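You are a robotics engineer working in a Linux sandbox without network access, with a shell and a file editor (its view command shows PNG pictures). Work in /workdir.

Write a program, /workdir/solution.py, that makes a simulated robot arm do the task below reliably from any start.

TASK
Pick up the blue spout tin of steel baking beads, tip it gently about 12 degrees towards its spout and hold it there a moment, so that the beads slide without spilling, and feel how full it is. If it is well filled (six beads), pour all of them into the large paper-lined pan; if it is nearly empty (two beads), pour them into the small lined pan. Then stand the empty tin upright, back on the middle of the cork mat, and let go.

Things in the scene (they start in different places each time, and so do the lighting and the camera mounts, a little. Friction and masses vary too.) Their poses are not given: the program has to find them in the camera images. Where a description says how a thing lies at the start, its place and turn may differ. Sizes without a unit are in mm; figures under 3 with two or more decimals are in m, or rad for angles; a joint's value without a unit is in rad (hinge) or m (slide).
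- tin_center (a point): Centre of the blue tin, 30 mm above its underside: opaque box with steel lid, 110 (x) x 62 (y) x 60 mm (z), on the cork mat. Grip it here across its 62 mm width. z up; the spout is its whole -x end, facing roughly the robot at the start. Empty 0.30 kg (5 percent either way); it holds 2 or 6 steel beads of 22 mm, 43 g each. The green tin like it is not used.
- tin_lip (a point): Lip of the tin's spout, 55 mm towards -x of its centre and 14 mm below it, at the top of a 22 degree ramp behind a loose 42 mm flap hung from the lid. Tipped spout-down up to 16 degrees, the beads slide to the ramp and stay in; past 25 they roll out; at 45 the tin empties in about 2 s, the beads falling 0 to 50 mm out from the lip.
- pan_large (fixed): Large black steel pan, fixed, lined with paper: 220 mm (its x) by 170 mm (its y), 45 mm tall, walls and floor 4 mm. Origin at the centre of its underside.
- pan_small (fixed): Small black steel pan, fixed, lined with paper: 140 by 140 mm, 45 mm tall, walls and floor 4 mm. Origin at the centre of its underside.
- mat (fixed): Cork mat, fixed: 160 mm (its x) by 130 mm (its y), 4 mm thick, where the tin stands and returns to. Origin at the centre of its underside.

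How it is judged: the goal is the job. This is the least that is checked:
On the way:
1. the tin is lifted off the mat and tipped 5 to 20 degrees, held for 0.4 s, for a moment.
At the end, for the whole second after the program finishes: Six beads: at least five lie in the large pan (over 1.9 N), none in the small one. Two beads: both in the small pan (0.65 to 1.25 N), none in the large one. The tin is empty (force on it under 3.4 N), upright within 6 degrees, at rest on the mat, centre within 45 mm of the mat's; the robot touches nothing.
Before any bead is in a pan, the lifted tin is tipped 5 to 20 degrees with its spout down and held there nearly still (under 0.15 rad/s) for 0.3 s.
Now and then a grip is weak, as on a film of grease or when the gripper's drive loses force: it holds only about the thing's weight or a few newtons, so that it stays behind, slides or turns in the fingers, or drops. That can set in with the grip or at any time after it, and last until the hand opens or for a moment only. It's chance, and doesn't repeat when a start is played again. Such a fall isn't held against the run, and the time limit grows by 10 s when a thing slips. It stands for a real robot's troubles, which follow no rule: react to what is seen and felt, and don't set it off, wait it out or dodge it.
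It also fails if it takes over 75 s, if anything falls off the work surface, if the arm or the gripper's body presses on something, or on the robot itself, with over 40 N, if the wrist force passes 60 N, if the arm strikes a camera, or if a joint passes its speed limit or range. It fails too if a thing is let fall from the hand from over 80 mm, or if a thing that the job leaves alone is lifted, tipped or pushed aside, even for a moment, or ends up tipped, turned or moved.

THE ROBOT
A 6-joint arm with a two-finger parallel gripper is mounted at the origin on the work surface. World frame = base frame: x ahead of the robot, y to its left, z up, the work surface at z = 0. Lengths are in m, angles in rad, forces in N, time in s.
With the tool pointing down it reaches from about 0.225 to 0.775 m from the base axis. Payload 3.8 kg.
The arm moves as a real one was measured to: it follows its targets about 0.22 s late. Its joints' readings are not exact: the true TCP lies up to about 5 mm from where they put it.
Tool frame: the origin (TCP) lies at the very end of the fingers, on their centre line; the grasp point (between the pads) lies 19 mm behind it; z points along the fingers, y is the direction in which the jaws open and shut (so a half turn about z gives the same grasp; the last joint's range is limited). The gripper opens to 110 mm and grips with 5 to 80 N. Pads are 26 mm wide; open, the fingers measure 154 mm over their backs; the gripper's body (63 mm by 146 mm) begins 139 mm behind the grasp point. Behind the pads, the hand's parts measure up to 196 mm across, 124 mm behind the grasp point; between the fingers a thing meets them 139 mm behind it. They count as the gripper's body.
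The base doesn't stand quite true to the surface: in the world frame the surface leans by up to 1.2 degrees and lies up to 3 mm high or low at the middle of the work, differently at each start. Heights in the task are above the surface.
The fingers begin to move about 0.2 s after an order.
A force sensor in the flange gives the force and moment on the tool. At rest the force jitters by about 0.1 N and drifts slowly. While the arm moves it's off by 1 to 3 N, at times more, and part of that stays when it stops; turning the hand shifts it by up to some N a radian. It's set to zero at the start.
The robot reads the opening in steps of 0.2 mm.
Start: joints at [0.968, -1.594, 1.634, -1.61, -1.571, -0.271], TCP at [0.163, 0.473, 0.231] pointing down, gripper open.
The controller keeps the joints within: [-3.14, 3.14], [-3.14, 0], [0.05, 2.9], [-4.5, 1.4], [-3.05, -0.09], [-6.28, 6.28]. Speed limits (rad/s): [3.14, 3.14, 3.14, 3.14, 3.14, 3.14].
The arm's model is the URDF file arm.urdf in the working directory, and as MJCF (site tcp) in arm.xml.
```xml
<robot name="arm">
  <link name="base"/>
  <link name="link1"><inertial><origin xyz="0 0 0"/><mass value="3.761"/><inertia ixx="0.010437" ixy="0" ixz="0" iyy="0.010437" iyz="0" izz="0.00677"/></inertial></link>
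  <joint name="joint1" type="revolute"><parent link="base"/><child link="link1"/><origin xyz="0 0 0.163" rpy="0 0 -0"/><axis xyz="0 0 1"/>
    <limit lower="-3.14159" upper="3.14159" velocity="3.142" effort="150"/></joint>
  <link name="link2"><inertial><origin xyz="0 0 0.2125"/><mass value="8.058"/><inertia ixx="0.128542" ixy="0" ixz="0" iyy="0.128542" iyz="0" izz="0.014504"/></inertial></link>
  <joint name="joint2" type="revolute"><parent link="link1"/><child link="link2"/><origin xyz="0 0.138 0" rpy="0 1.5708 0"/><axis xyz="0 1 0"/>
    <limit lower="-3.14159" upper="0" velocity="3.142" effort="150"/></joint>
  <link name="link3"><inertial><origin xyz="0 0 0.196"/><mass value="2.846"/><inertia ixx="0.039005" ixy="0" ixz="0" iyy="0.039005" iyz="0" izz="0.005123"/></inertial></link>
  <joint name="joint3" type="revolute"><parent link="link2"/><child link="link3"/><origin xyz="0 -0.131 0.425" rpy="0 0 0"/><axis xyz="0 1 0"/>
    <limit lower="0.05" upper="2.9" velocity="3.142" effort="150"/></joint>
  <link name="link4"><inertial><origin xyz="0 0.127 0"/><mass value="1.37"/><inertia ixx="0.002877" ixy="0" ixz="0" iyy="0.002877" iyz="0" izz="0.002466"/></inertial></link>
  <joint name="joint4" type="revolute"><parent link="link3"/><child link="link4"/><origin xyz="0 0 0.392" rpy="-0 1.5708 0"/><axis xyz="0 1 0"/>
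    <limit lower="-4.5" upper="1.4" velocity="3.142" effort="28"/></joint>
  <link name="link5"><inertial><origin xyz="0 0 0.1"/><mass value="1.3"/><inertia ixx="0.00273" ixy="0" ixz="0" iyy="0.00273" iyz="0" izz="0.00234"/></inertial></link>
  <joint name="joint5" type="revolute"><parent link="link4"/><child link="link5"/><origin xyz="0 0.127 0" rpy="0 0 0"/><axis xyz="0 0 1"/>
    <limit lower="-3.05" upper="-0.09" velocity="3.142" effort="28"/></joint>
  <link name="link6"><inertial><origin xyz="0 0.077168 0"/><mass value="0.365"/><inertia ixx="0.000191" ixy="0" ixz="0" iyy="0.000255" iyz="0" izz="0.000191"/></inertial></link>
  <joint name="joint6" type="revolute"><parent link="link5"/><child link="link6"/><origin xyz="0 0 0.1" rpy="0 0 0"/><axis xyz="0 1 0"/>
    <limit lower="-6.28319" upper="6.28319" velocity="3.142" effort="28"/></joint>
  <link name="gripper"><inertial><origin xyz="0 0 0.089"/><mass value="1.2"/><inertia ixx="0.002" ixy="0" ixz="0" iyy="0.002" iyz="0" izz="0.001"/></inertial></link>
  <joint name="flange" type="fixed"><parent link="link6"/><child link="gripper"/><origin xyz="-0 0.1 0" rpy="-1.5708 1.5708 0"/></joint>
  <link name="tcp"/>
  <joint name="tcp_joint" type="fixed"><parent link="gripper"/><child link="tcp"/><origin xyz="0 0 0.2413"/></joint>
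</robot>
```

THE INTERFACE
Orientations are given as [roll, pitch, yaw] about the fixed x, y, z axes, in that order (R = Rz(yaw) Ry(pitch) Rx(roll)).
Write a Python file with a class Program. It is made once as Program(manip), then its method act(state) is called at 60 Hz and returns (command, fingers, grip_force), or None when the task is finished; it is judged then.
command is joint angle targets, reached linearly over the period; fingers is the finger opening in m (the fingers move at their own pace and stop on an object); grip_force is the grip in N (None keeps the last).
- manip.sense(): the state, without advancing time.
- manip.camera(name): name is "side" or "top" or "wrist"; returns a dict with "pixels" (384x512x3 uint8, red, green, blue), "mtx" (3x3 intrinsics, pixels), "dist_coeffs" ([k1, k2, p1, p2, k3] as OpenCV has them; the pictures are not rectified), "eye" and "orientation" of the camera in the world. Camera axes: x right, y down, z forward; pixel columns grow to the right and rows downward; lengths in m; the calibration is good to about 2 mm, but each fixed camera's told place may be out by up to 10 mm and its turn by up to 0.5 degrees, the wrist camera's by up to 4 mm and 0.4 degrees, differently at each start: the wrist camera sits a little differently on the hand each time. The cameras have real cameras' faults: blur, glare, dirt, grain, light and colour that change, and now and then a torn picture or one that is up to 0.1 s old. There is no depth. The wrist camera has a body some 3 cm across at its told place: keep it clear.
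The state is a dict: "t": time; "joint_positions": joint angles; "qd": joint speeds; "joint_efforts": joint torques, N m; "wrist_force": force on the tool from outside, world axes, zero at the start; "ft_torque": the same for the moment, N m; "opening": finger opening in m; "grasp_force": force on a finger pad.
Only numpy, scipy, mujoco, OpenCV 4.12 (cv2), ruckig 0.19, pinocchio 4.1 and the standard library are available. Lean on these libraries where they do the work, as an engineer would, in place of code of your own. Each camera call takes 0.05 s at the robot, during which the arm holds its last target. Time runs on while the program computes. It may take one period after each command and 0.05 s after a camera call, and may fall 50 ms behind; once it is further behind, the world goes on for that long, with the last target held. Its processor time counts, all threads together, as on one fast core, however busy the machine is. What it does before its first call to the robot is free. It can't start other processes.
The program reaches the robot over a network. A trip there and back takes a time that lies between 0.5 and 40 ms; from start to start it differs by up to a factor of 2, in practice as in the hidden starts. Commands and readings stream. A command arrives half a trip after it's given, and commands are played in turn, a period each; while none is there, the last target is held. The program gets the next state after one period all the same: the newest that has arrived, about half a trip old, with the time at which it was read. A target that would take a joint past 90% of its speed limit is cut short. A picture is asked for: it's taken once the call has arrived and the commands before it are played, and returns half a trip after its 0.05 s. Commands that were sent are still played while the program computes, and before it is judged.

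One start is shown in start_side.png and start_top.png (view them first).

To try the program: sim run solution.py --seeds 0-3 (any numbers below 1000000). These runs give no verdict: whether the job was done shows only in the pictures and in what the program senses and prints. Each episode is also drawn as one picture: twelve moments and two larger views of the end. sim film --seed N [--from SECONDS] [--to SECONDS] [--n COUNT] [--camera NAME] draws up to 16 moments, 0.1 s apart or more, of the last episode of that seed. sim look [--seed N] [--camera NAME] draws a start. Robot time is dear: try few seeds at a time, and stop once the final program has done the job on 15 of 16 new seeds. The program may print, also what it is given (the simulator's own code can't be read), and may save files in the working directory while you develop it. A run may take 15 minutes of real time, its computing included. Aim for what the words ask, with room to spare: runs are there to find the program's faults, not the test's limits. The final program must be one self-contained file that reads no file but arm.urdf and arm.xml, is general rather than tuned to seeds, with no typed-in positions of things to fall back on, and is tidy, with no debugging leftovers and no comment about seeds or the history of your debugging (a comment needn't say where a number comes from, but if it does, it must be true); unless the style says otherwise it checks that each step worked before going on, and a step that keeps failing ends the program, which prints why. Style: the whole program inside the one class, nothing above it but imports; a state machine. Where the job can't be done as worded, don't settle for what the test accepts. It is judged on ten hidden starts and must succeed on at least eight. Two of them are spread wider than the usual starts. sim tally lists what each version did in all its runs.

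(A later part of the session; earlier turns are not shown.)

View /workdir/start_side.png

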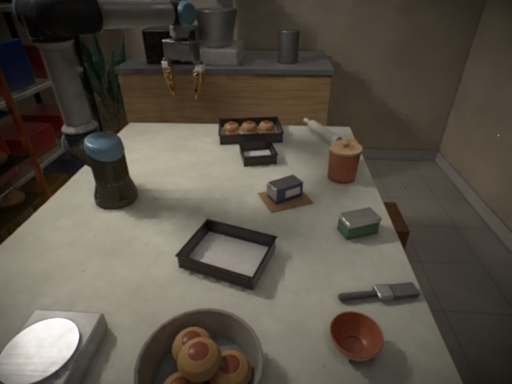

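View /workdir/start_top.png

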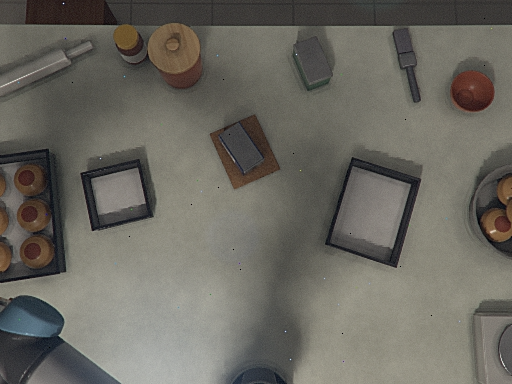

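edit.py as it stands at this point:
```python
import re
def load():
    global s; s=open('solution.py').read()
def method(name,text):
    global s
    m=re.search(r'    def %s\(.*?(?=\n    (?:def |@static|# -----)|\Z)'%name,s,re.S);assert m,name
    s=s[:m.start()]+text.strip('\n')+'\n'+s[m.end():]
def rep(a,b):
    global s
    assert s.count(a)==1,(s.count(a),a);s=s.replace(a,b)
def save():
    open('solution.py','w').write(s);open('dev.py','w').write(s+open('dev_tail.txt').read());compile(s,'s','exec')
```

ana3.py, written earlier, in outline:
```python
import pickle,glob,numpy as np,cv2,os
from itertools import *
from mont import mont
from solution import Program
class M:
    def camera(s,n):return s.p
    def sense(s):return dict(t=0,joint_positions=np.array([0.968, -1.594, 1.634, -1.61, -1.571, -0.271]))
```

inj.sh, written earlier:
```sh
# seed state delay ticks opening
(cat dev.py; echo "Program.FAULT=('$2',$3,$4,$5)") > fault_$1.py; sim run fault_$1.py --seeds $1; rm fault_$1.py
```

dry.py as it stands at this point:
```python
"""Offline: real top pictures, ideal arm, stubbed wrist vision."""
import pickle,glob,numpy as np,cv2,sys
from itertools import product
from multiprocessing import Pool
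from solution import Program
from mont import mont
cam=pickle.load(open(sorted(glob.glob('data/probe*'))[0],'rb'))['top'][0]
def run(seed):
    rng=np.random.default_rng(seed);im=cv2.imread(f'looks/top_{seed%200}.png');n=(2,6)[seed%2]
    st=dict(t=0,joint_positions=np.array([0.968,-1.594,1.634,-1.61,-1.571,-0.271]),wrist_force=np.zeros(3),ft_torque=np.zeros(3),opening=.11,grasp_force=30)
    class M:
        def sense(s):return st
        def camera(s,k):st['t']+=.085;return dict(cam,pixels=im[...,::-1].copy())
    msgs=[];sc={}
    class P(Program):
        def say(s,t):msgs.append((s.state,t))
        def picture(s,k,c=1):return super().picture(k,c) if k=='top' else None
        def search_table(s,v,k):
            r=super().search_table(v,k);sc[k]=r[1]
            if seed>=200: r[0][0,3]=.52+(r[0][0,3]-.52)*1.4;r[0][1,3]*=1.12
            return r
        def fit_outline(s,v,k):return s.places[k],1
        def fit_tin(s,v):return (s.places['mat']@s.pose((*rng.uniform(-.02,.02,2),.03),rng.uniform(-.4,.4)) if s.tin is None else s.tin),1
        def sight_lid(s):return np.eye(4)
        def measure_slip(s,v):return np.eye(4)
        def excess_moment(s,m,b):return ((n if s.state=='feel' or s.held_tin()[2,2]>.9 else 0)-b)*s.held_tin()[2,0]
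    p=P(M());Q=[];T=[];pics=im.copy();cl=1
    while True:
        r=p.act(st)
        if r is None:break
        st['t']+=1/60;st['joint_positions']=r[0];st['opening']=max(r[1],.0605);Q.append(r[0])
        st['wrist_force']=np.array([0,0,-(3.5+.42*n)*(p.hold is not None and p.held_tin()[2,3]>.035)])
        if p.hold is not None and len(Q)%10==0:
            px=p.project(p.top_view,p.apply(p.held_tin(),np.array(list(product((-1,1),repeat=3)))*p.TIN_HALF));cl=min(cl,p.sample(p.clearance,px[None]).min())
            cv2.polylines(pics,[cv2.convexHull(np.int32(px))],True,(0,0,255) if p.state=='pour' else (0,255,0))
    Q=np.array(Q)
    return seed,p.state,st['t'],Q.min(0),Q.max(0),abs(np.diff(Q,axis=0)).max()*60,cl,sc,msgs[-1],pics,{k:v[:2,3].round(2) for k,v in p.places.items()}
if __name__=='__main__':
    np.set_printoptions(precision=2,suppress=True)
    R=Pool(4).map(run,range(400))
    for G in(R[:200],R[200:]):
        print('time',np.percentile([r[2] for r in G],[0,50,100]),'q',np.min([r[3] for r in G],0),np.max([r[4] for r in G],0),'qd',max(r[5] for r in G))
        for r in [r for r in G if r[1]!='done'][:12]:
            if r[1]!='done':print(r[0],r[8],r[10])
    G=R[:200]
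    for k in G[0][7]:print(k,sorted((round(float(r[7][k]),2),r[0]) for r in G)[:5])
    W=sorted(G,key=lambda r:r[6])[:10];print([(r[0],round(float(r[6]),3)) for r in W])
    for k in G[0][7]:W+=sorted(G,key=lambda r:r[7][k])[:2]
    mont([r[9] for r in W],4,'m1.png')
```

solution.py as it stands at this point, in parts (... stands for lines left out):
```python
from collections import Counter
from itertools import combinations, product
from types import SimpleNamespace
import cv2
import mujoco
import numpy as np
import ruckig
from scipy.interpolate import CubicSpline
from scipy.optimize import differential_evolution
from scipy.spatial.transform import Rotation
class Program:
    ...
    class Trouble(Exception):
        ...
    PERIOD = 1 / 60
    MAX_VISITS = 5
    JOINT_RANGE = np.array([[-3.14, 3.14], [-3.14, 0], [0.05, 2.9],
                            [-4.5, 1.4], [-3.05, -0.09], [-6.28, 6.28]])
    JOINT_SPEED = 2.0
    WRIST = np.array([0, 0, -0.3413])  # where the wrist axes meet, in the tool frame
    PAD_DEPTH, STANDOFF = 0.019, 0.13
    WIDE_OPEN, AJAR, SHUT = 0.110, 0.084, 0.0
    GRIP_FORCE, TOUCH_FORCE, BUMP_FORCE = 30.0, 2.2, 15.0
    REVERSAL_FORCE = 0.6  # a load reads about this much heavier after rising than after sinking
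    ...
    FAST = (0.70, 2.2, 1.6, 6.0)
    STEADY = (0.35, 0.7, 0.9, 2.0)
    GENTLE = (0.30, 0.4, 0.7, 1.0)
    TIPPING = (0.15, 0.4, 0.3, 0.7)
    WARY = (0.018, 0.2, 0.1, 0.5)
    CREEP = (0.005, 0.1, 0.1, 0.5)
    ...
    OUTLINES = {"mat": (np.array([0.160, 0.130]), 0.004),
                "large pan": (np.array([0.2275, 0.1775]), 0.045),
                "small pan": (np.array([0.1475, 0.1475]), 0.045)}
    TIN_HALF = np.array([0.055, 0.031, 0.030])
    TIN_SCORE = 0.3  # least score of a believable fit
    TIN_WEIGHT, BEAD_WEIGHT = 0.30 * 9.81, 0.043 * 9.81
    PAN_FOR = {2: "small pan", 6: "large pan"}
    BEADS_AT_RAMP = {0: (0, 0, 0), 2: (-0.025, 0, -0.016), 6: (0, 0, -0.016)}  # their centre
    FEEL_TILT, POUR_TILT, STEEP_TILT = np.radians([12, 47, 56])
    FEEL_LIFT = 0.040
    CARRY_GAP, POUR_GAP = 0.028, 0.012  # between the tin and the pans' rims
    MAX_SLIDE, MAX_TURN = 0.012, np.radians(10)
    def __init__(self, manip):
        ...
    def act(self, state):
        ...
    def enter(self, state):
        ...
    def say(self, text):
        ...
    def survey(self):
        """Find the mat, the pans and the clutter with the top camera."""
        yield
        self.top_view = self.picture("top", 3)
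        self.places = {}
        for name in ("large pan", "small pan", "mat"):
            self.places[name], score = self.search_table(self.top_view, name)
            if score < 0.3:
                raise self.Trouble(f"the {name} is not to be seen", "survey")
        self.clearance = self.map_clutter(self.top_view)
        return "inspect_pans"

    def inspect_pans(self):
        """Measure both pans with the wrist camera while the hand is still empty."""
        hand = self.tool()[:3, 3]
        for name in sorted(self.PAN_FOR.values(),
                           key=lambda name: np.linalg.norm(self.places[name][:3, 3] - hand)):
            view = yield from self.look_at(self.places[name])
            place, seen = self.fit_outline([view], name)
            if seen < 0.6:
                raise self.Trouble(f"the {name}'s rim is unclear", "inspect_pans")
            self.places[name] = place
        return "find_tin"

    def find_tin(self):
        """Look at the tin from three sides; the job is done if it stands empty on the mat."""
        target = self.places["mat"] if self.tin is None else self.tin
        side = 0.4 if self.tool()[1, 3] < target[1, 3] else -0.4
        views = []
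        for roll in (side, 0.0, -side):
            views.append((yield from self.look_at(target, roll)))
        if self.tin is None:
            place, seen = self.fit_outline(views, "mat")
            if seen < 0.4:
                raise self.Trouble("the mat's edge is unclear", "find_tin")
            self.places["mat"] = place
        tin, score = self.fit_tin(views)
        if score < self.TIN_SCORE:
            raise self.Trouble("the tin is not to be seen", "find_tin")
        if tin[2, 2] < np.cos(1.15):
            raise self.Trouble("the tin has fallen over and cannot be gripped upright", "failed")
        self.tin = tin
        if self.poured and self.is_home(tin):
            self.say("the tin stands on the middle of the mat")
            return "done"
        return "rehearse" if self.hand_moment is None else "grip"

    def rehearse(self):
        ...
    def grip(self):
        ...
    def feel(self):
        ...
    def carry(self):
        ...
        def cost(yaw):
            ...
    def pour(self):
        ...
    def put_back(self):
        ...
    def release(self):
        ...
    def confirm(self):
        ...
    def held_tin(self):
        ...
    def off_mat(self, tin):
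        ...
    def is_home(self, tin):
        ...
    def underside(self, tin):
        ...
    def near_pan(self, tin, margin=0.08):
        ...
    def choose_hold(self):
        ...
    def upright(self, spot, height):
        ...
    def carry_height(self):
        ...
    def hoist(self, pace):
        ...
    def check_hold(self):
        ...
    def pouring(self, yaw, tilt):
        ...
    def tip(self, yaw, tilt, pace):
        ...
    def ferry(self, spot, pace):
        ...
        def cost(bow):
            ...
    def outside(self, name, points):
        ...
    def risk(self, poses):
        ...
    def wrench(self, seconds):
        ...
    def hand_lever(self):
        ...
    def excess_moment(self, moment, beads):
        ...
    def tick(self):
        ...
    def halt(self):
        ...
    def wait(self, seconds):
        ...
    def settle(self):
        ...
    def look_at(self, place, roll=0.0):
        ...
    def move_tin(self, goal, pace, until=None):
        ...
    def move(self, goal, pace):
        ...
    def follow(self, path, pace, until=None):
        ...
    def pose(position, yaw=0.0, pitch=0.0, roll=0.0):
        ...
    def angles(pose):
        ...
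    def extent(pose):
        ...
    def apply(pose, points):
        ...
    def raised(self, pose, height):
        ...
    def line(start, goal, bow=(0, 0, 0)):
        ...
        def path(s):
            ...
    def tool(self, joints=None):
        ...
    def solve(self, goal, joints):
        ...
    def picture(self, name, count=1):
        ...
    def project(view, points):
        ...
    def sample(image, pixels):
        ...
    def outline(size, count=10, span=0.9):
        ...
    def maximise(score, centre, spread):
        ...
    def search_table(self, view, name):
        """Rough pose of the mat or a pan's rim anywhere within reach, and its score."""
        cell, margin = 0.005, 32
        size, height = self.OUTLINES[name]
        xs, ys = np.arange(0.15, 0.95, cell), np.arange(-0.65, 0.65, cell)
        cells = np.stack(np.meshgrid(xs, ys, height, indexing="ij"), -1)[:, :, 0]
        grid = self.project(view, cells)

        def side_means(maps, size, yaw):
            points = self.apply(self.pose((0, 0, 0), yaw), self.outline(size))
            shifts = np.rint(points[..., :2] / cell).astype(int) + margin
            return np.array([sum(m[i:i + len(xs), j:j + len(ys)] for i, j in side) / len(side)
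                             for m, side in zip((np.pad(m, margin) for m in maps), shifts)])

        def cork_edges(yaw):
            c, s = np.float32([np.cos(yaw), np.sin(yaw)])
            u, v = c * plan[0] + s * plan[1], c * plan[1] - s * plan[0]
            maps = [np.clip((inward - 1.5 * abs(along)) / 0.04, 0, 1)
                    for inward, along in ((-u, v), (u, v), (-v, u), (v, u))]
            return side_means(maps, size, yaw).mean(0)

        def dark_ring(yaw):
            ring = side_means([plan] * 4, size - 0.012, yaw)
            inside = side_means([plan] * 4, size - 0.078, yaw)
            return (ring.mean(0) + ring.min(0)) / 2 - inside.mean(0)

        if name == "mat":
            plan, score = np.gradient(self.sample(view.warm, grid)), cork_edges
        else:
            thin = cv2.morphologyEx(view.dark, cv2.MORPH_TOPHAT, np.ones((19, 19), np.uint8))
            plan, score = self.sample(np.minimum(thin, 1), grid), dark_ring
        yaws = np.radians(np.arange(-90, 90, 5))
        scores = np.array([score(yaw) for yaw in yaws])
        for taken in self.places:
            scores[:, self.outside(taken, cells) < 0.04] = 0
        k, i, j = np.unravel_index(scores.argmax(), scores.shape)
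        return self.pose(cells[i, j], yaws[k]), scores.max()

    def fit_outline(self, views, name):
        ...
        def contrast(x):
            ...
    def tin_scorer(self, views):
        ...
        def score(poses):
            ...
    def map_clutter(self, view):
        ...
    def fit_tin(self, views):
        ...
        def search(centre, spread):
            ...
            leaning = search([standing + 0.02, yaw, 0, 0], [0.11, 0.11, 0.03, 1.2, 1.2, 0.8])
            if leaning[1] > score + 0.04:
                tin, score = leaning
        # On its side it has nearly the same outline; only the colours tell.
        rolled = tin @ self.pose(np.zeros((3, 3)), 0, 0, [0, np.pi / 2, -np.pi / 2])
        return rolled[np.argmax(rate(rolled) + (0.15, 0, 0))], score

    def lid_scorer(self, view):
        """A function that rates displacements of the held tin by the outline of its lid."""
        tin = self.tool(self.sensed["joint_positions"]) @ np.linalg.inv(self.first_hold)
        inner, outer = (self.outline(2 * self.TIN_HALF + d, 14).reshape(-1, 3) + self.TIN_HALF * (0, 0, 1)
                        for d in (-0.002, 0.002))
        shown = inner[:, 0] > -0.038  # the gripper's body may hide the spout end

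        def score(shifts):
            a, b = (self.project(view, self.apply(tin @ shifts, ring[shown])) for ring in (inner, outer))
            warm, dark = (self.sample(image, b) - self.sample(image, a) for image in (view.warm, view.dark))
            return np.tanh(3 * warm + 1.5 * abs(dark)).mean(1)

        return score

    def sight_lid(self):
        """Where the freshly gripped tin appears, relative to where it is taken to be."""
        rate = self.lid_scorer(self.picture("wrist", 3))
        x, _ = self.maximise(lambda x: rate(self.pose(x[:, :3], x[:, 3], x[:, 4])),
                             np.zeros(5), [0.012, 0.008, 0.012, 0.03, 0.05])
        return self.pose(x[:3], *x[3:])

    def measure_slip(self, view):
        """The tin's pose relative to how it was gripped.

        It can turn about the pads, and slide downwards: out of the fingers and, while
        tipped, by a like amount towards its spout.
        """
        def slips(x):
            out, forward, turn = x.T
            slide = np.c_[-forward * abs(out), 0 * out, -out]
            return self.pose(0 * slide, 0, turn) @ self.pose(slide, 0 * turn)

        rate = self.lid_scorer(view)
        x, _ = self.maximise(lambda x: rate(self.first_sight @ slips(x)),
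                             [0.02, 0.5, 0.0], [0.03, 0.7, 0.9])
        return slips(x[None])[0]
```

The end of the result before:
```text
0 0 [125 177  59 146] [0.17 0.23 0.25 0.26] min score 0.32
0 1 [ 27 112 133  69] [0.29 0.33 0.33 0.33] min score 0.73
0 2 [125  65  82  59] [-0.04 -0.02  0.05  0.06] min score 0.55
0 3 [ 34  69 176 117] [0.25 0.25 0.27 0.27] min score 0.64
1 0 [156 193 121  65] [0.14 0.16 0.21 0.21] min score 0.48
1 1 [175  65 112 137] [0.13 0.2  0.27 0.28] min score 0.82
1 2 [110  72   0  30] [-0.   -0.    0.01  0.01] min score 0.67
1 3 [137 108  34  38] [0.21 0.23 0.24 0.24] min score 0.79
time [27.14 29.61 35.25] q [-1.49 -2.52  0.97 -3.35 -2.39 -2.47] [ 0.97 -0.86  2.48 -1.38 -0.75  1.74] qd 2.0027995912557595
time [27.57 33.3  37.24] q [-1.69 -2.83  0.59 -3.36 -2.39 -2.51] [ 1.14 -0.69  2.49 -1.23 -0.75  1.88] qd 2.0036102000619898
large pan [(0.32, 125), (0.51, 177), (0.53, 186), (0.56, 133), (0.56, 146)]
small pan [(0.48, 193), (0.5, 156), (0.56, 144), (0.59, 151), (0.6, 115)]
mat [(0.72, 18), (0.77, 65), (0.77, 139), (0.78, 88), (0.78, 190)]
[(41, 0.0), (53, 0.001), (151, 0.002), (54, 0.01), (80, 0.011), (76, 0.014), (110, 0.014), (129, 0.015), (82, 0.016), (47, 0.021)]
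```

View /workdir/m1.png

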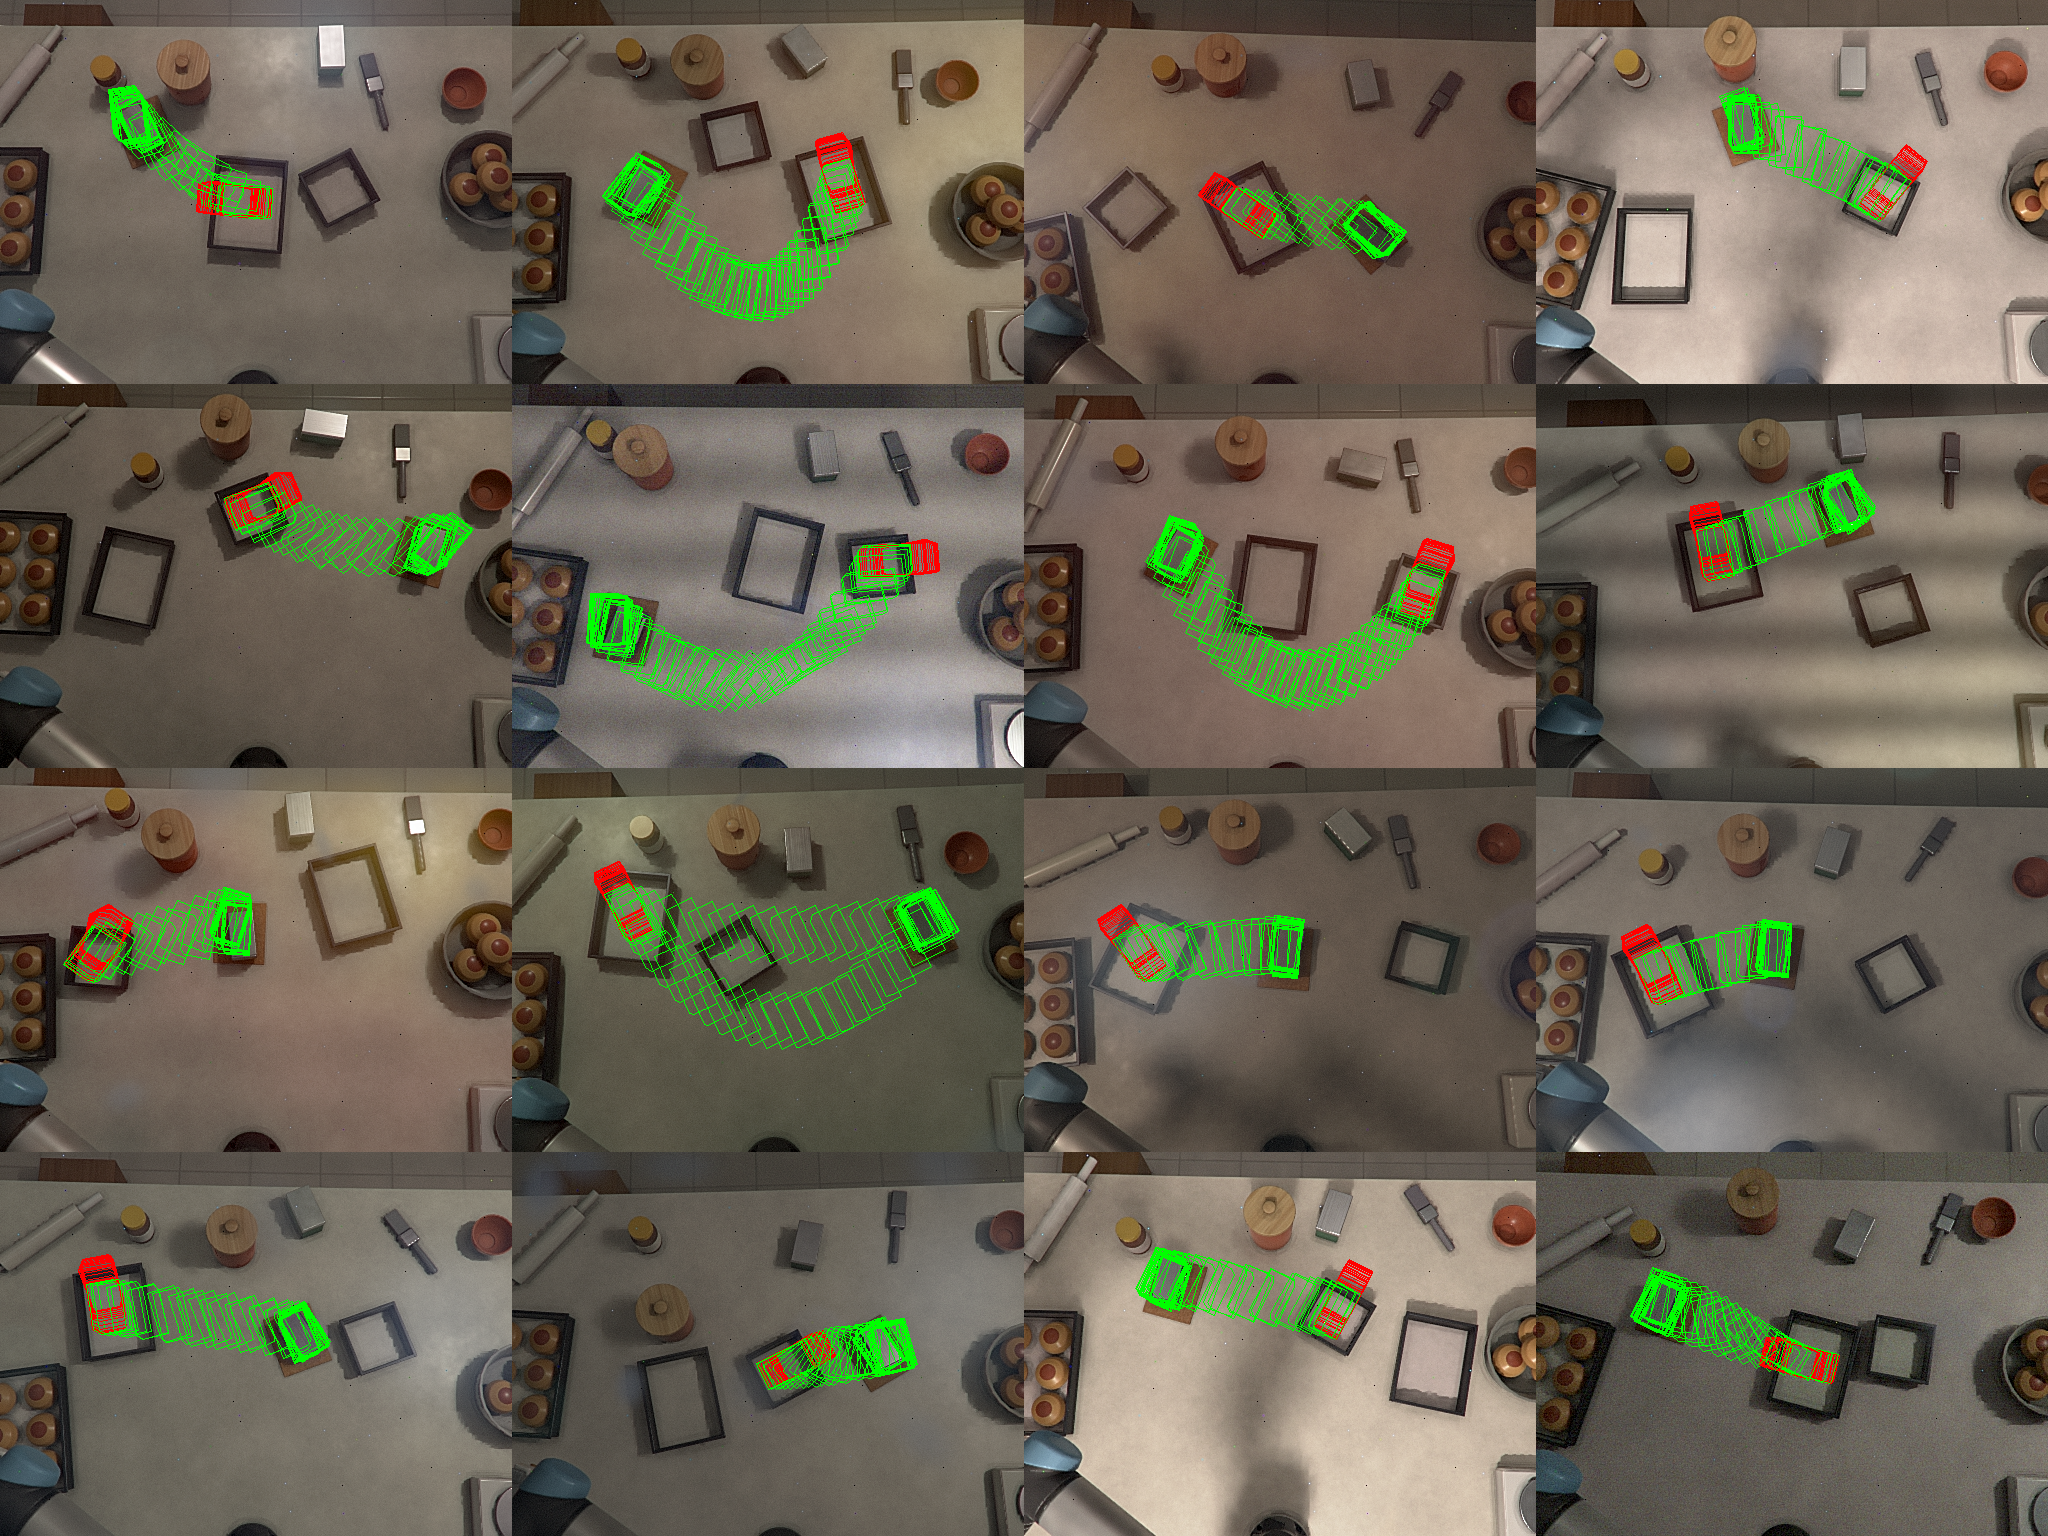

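```bash
cd /workdir; cat > e5.py <<'E'
from edit import *
import edit
load()
a=edit.s.index('        def cork_edges(yaw):');b=edit.s.index('        yaws = np.radians(np.arange(-90, 90, 5))')
edit.s=edit.s[:a]+'''        def score(yaw):
            """Straight edges along the outline and, for a pan, a dark ring with a clear middle."""
            c, s = np.float32([np.cos(yaw), np.sin(yaw)])
            u, v = c * gx + s * gy, c * gy - s * gx
            edges = [np.clip((inward - 1.5 * abs(along)) / 0.04, 0, 1)
                     for inward, along in ((-u, v), (u, v), (-v, u), (v, u))]
            edges = side_means(edges, size, yaw).mean(0)
            if name == "mat":
                return edges
            ring, middle = (side_means([thin] * 4, size - inset, yaw) for inset in (0.012, 0.078))
            return (edges + (ring.mean(0) + ring.min(0)) / 2 - middle.mean(0)) / 2

'''+edit.s[b:]
rep('''        grid = self.project(view, cells)
''','''        grid = self.project(view, cells)
        gx, gy = np.gradient(self.sample(view.warm if name == "mat" else view.dark, grid))
        thin = cv2.morphologyEx(view.dark, cv2.MORPH_TOPHAT, np.ones((19, 19), np.uint8))
        thin = np.minimum(self.sample(thin, grid) / 0.4, 1)
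''')
rep('if score < 0.3:','if score < 0.45:')
rep('''            view = yield from self.look_at(self.places[name])
            place, seen = self.fit_outline([view], name)
            if seen < 0.6:
                raise self.Trouble(f"the {name}'s rim is unclear", "inspect_pans")
''','''            views = []
            for roll in (0.0, 0.3, -0.3):  # glare that hides the rim goes with the viewpoint
                views.append((yield from self.look_at(self.places[name], roll)))
                place, seen = self.fit_outline(views, name)
                if seen > 0.75 and abs(place - self.places[name])[2, 3] < 0.012:
                    break
            if seen < 0.4:
                raise self.Trouble(f"the {name}'s rim cannot be made out", "failed")
''')
save()
E
python3 - <<'E'
s=open('/workdir/dev_tail.txt').read()
s=s.replace("    def measure_slip","""    def fit_outline(s,v,k):
        r=super().fit_outline(v,k);s.say(f'[{k} {np.round(r[0][:3,3],4)} seen {r[1]:.2f}]');return r
    def measure_slip""")
open('/workdir/dev_tail.txt','w').write(s)
E
python3 e5.py; OMP_NUM_THREADS=1 python3 dry.py; bash inj.sh 4 pour 3.5 25 0.066;  bash inj.sh 8 pour 0.6 25 0.066; bash inj.sh 125 carry 0.8 4 0.063
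```

```text
time [27.15 29.57 35.17] q [-1.49 -2.52  0.97 -3.35 -2.39 -2.39] [ 0.97 -0.86  2.48 -1.38 -0.75  1.75] qd 2.0027995912557595
time [27.6  33.35 37.27] q [-1.69 -2.83  0.59 -3.35 -2.39 -2.53] [ 1.14 -0.69  2.49 -1.22 -0.75  1.88] qd 2.002908051018774
large pan [(0.64, 125), (0.75, 63), (0.78, 65), (0.79, 59), (0.81, 133)]
small pan [(0.79, 139), (0.79, 151), (0.8, 112), (0.81, 38), (0.81, 65)]
mat [(0.72, 18), (0.77, 65), (0.77, 139), (0.78, 88), (0.78, 190)]
[(41, 0.0), (53, 0.001), (151, 0.002), (98, 0.006), (54, 0.01), (69, 0.01), (82, 0.011), (80, 0.011), (76, 0.014), (129, 0.015)]
seed 4: ran (76.08 s, 0.72 s of it while the program computed)
  peaks (forces smoothed over 0.04 s; joint_speed as a share of its limit): {'wrist_N': 8.06, 'joint_speed': 0.49}
  printed:
      1.9 s inspect_pans: [small pan [0.4448 0.3124 0.0431] seen 1.00]
      3.8 s inspect_pans: [large pan [ 0.4781 -0.3107  0.0464] seen 0.85]
      7.8 s find_tin: [mat [0.5388 0.0162 0.0019] seen 0.85]
      7.8 s find_tin: [tin [0.5476 0.0273 0.0319] [18.5  0.   0. ] score 0.53 matz 0.0019 hand 0.000]
     20.1 s feel: feels like 2.5 beads (2.7 by weight, 2.5 by the moment, 2.3 by its change)
     26.1 s pour: [INJECTED FAULT]
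     27.9 s pour: the tin has slid 53 mm and turned 41 degrees
     27.9 s pour: it needs a new grip
     32.1 s put_back: the tin has slid 27 mm and turned 2 degrees
     36.1 s put_back: the tin has slid 49 mm and turned 32 degrees
     43.1 s put_back: the mat was not felt
     43.1 s put_back: [release at -5.9 mm]
     48.6 s find_tin: [tin [0.5011 0.0149 0.0319] [6.6 0.  0. ] score 0.52 matz 0.0019 hand 2.754]
     62.9 s pour: poured into the small pan; feels like -0.2 beads left
     70.9 s put_back: [release at -0.3 mm]
     73.0 s confirm: [tin [0.5389 0.016  0.0319] [5.2 0.  0. ] score 0.58 matz 0.0019 hand 2.754]
     73.0 s confirm: the tin stands 0 mm from the middle of the mat
    slips 0/-2/-1 -0/-1/2 0/-2/-0 0/-2/-1 -0/1/4 1/-3/-3 5/-56/-38 9/-52/-41 -21/-17/2 -20/-17/2 3/-49/-32 3/-49/-32 -1/-2/0 -1/1/4 0/-3/-2 -0/-1/1 -1/-1/2 -1/-2/2 -1/1/4 -1/-2/-0
    saved r_0.54_0.02
seed 4 drawn, picture: /workdir/pics/film_31_4.png
1 run
seed 8: stopped at 75.00 s: out of time (75.0 s, 1.06 s of it while the program computed)
  peaks (forces smoothed over 0.04 s; joint_speed as a share of its limit): {'wrist_N': 5.26, 'joint_speed': 0.62}
  printed:
      2.3 s inspect_pans: [small pan [ 0.4906 -0.0628  0.0444] seen 1.00]
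      3.6 s inspect_pans: [large pan [ 0.4107 -0.2781  0.045 ] seen 0.98]
      8.0 s find_tin: [mat [0.5059 0.2719 0.0034] seen 0.76]
      8.0 s find_tin: [tin [0.4961 0.2761 0.0334] [9.7 0.  0. ] score 0.55 matz 0.0034 hand 0.000]
     20.2 s feel: feels like 1.4 beads (0.2 by weight, 2.2 by the moment, 1.8 by its change)
     23.8 s pour: [INJECTED FAULT]
     24.5 s pour: the tin has dropped
     24.5 s pour: [release at 68.9 mm]
     30.4 s find_tin: [tin [ 0.4921 -0.0538  0.0335] [79.1  0.   0. ] score 0.46 matz 0.0034 hand 2.671]
     41.9 s pour: the tin has slid 4 mm and turned 11 degrees
     41.9 s pour: it needs a new grip
     49.7 s put_back: [release at 7.3 mm]
     55.0 s find_tin: [tin [0.5008 0.2699 0.0334] [17.1  0.   0. ] score 0.56 matz 0.0034 hand 2.671]
     69.5 s pour: poured into the small pan; feels like -0.6 beads left
seed 8 drawn, picture: /workdir/pics/film_32_8.png
1 run
seed 125: ran (43.39 s, 0.44 s of it while the program computed)
  peaks (forces smoothed over 0.04 s; joint_speed as a share of its limit): {'wrist_N': 7.59, 'joint_speed': 0.5}
  printed:
      1.9 s inspect_pans: [large pan [0.51   0.3354 0.0475] seen 0.96]
      3.9 s inspect_pans: [small pan [ 0.482  -0.348   0.0434] seen 1.00]
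      8.0 s find_tin: [mat [ 0.5001 -0.0134  0.0023] seen 0.90]
      8.0 s find_tin: [tin [ 0.508  -0.0193  0.0323] [-13.1   0.    0. ] score 0.59 matz 0.0023 hand 0.000]
     20.6 s feel: feels like 6.0 beads (6.4 by weight, 5.4 by the moment, 6.1 by its change)
     21.4 s carry: [INJECTED FAULT]
     23.1 s carry: the tin has slid 12 mm and turned 1 degrees
     30.5 s pour: poured into the large pan; feels like 0.3 beads left
     38.3 s put_back: [release at 1.2 mm]
     40.4 s confirm: [tin [ 0.4977 -0.0151  0.0323] [-7.  0.  0.] score 0.61 matz 0.0023 hand 2.616]
     40.4 s confirm: the tin stands 3 mm from the middle of the mat
    slips -0/-0/-0 -0/-0/-0 -1/-1/1 -1/-1/0 0/-11/-2 0/-12/-1 0/-11/-1 -2/-13/1 -2/-13/1 -2/-13/1 -1/-12/-1 -3/-12/-1
    saved r_0.50_-0.01
seed 125 drawn, picture: /workdir/pics/film_33_125.png
1 run
```

```bash
cd /workdir; sim film --seed 4 --from 26 --to 44 --n 16 --camera wrist; sim film --seed 8 --from 33 --to 44 --n 12 --camera wrist; ls -t pics | head -2
```

View /workdir/pics/part_3_4.png

View /workdir/pics/part_4_8.png

```text
picture: /workdir/pics/part_3_4.png
picture: /workdir/pics/part_4_8.png
part_4_8.png
part_3_4.png
```

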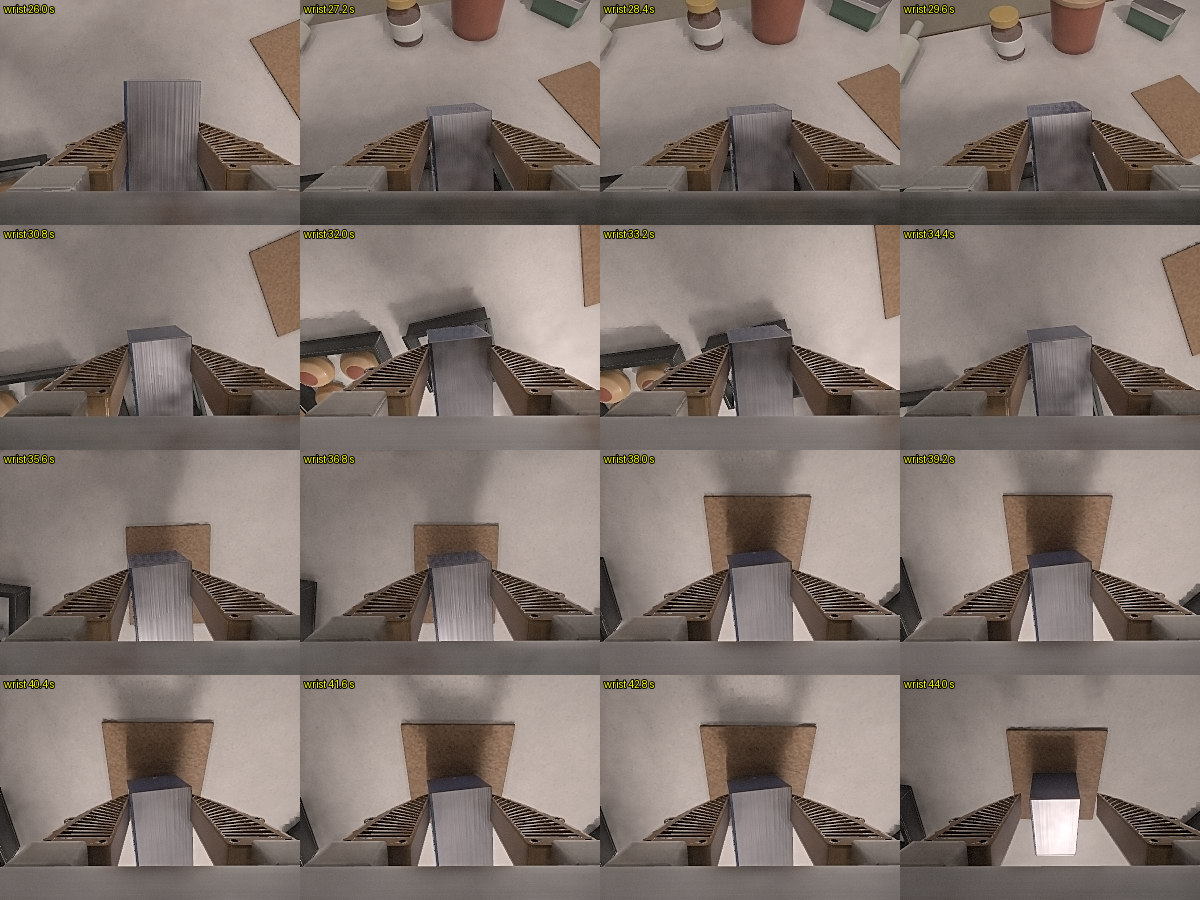

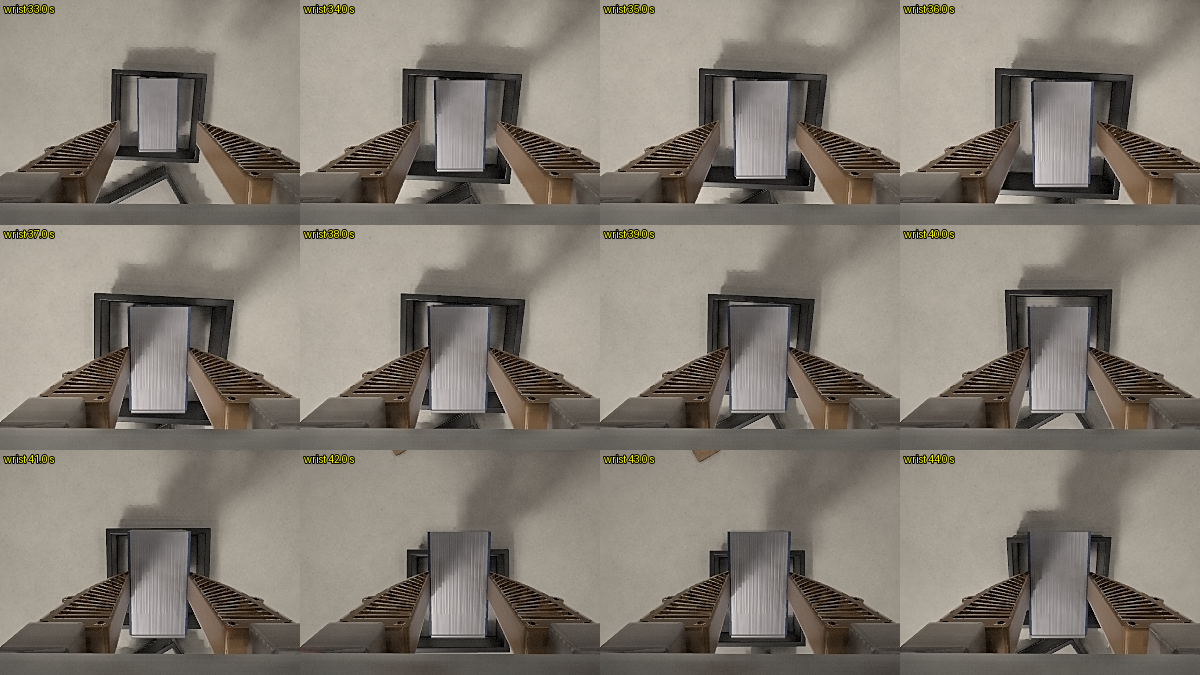

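```bash
cd /workdir; cat > e6.py <<'E'
from edit import *
load()
method('lid_scorer','''
    def lid_scorer(self, view):
        """A function that rates displacements of the held tin by the outline of its lid."""
        tin = self.tool(self.sensed["joint_positions"]) @ np.linalg.inv(self.first_hold)
        rings = np.array([self.outline(2 * self.TIN_HALF + d, 14) for d in (-0.002, 0.002)])
        rings = rings.reshape(2, -1, 3) + self.TIN_HALF * (0, 0, 1)
        rings = rings[:, rings[0, :, 0] > -0.038]  # the gripper's body may hide the spout end
        back = rings[1, :, 0] > self.TIN_HALF[0]

        def score(shifts):
            inner, outer = (self.project(view, self.apply(tin @ shifts, ring)) for ring in rings)
            warm, dark = (self.sample(image, outer) - self.sample(image, inner)
                          for image in (view.warm, view.dark))
            warm[:, back] = abs(warm[:, back])  # the blue back may show beyond the lid
            return np.average(np.tanh(3 * warm + 1.5 * abs(dark)), 1, np.where(back, 0.6, 1))

        return score
''')
method('measure_slip','''
    def measure_slip(self, view):
        """The tin's pose relative to how it was gripped.

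        It can turn about the pads and slide downwards: out of the fingers and, while tipped,
        by a like amount towards its spout. Unless clearly seen to have moved, it has not.
        """
        def slips(x):
            out, forward, turn = x.T
            slide = np.c_[-forward * abs(out), 0 * out, -out]
            return self.pose(0 * slide, 0, turn) @ self.pose(slide, 0 * turn)

        def score(x):
            poses = slips(x)
            change = self.hold @ np.linalg.inv(self.first_hold) @ poses
            size = np.linalg.norm(change[:, :3, 3], axis=1) / 0.01 + abs(change[:, 2, 0]) / 0.15
            return rate(self.first_sight @ poses) - 0.07 * np.tanh(size ** 2)

        rate = self.lid_scorer(view)
        x, _ = self.maximise(score, [0.02, 0.7, 0.0], [0.03, 0.9, 0.9])
        return slips(x[None])[0]
''')
save()
E
python3 e6.py; cat > t8.py <<'E'
from ana3 import *
ims=[];G=s.pose((0,0,-.019),0,np.pi)
def show(r):return '%.0f/%.0f/%.0f'%(r[0,3]*1e3,r[2,3]*1e3,np.degrees(s.angles(r)[1]))
for f in sorted(glob.glob('data/[fr]_*')+glob.glob('drops/a*')):
    d=pickle.load(open(f,'rb'));out=[];s.hold=s.first_hold=G;last=''
    for p in d['pics']:
        tag=p[0];m.p=p[-2];s.sensed=p[-1]
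        if s.sensed['opening']>.07:continue
        if tag=='grip':
            if last!=tag:s.hold=G;s.first_sight=s.sight_lid();out.append('[%s]'%show(s.first_sight))
        else:
            v=s.picture('wrist');r=s.measure_slip(v);out.append(show(r))
            if s.extent(r)[0]>.006 or s.extent(r)[1]>.09:
                s.hold=np.linalg.inv(r)@G;ims.append(draw(v,s.tool(s.sensed['joint_positions'])@np.linalg.inv(G)@s.first_sight@r,1,170))
        last=tag
    print(f,*out)
mont(ims[:15],5,'m1.png')
E
python3 t8.py
```

View /workdir/m1.png

```text
data/f_0.45_-0.18.pkl [1/-1/1] 0/-0/0 -0/-0/0 0/-0/2 0/-1/0 0/-2/-0 -0/-0/1 0/-0/2 -1/-1/-0 -0/-1/0 -0/-2/0 -0/-0/0 -0/-0/0
data/f_0.47_0.03.pkl [0/-5/-1] -0/-0/0 0/-1/2 -0/-0/2 0/-0/2 0/-1/2 -0/0/2 -1/-0/-1 -2/-2/0 0/0/2 0/-0/2 -0/-0/0 -0/0/-0
data/f_0.54_0.03.pkl [4/-1/-3] -0/-4/0 -0/-6/0 -1/-5/2 0/-6/0 -0/-7/0 -1/-7/1 1/-7/4 -3/-7/4 -3/-7/4 -3/-6/4 -3/-4/4 -3/-3/3
data/f_0.60_-0.29.pkl [2/-1/-2] 0/-0/-0 -0/-1/-0 -0/-1/0 0/-1/-0 -0/-2/0 -1/-2/0 0/-1/2 1/-3/-0 -1/-2/0 -1/-2/-0 -0/-0/0 -0/0/-0
data/r_0.50_-0.01.pkl [3/2/-1] -0/-0/0 -0/-0/-0 -0/-1/0 -0/-0/0 -1/-11/-0 -1/-11/-0 -0/-12/-1 -0/-12/-1 -3/-12/-1 -1/-13/-0 -1/-13/-0 -2/-13/0 -1/-11/0 -3/-12/0
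data/r_0.51_0.27.pkl [-0/2/-0] 0/-1/1 -0/-0/0 -0/-1/-0 -0/-1/-0 0/1/0
data/r_0.54_0.02.pkl [2/4/0] -0/-2/-0 0/-1/1 -0/-2/-0 -0/-2/0 0/0/2 -1/-2/-0 10/-52/-42 10/-51/-43 10/-51/-42 11/-51/-43 13/-48/-41 14/-46/-41 14/-46/-41 14/-45/-41 13/-45/-41 13/-45/-41 12/-46/-40 12/-46/-40 [2/4/-2] -0/-1/0 -0/0/3 -1/-2/-0 -0/-1/1 -0/-1/1 -0/-1/1 -0/0/3 -0/-1/-0
data/r_0.62_-0.26.pkl [1/1/-0] 0/-0/1 -1/-1/-0 0/-1/1 0/-1/1 0/0/1 -2/-1/-0 0/-1/1 0/-1/2 0/-1/1 0/-0/2 -0/-0/2 -0/-0/2 0/0/2
data/r_0.64_-0.25.pkl [4/3/-2] 0/-1/-0 0/-1/0 -0/-1/0 0/-1/0 [0/-0/-3] -0/-0/0 0/1/5 -0/-0/1 -0/-1/0 -0/-1/-0 -0/-1/-0 -0/0/5 -0/0/6
drops/a.pkl [2/4/-0] 0/-4/-0 1/-4/1 0/-4/-0 0/-4/0 0/-3/2 -0/-4/-0 -1/-3/0 -1/-3/0 -0/-3/0
```

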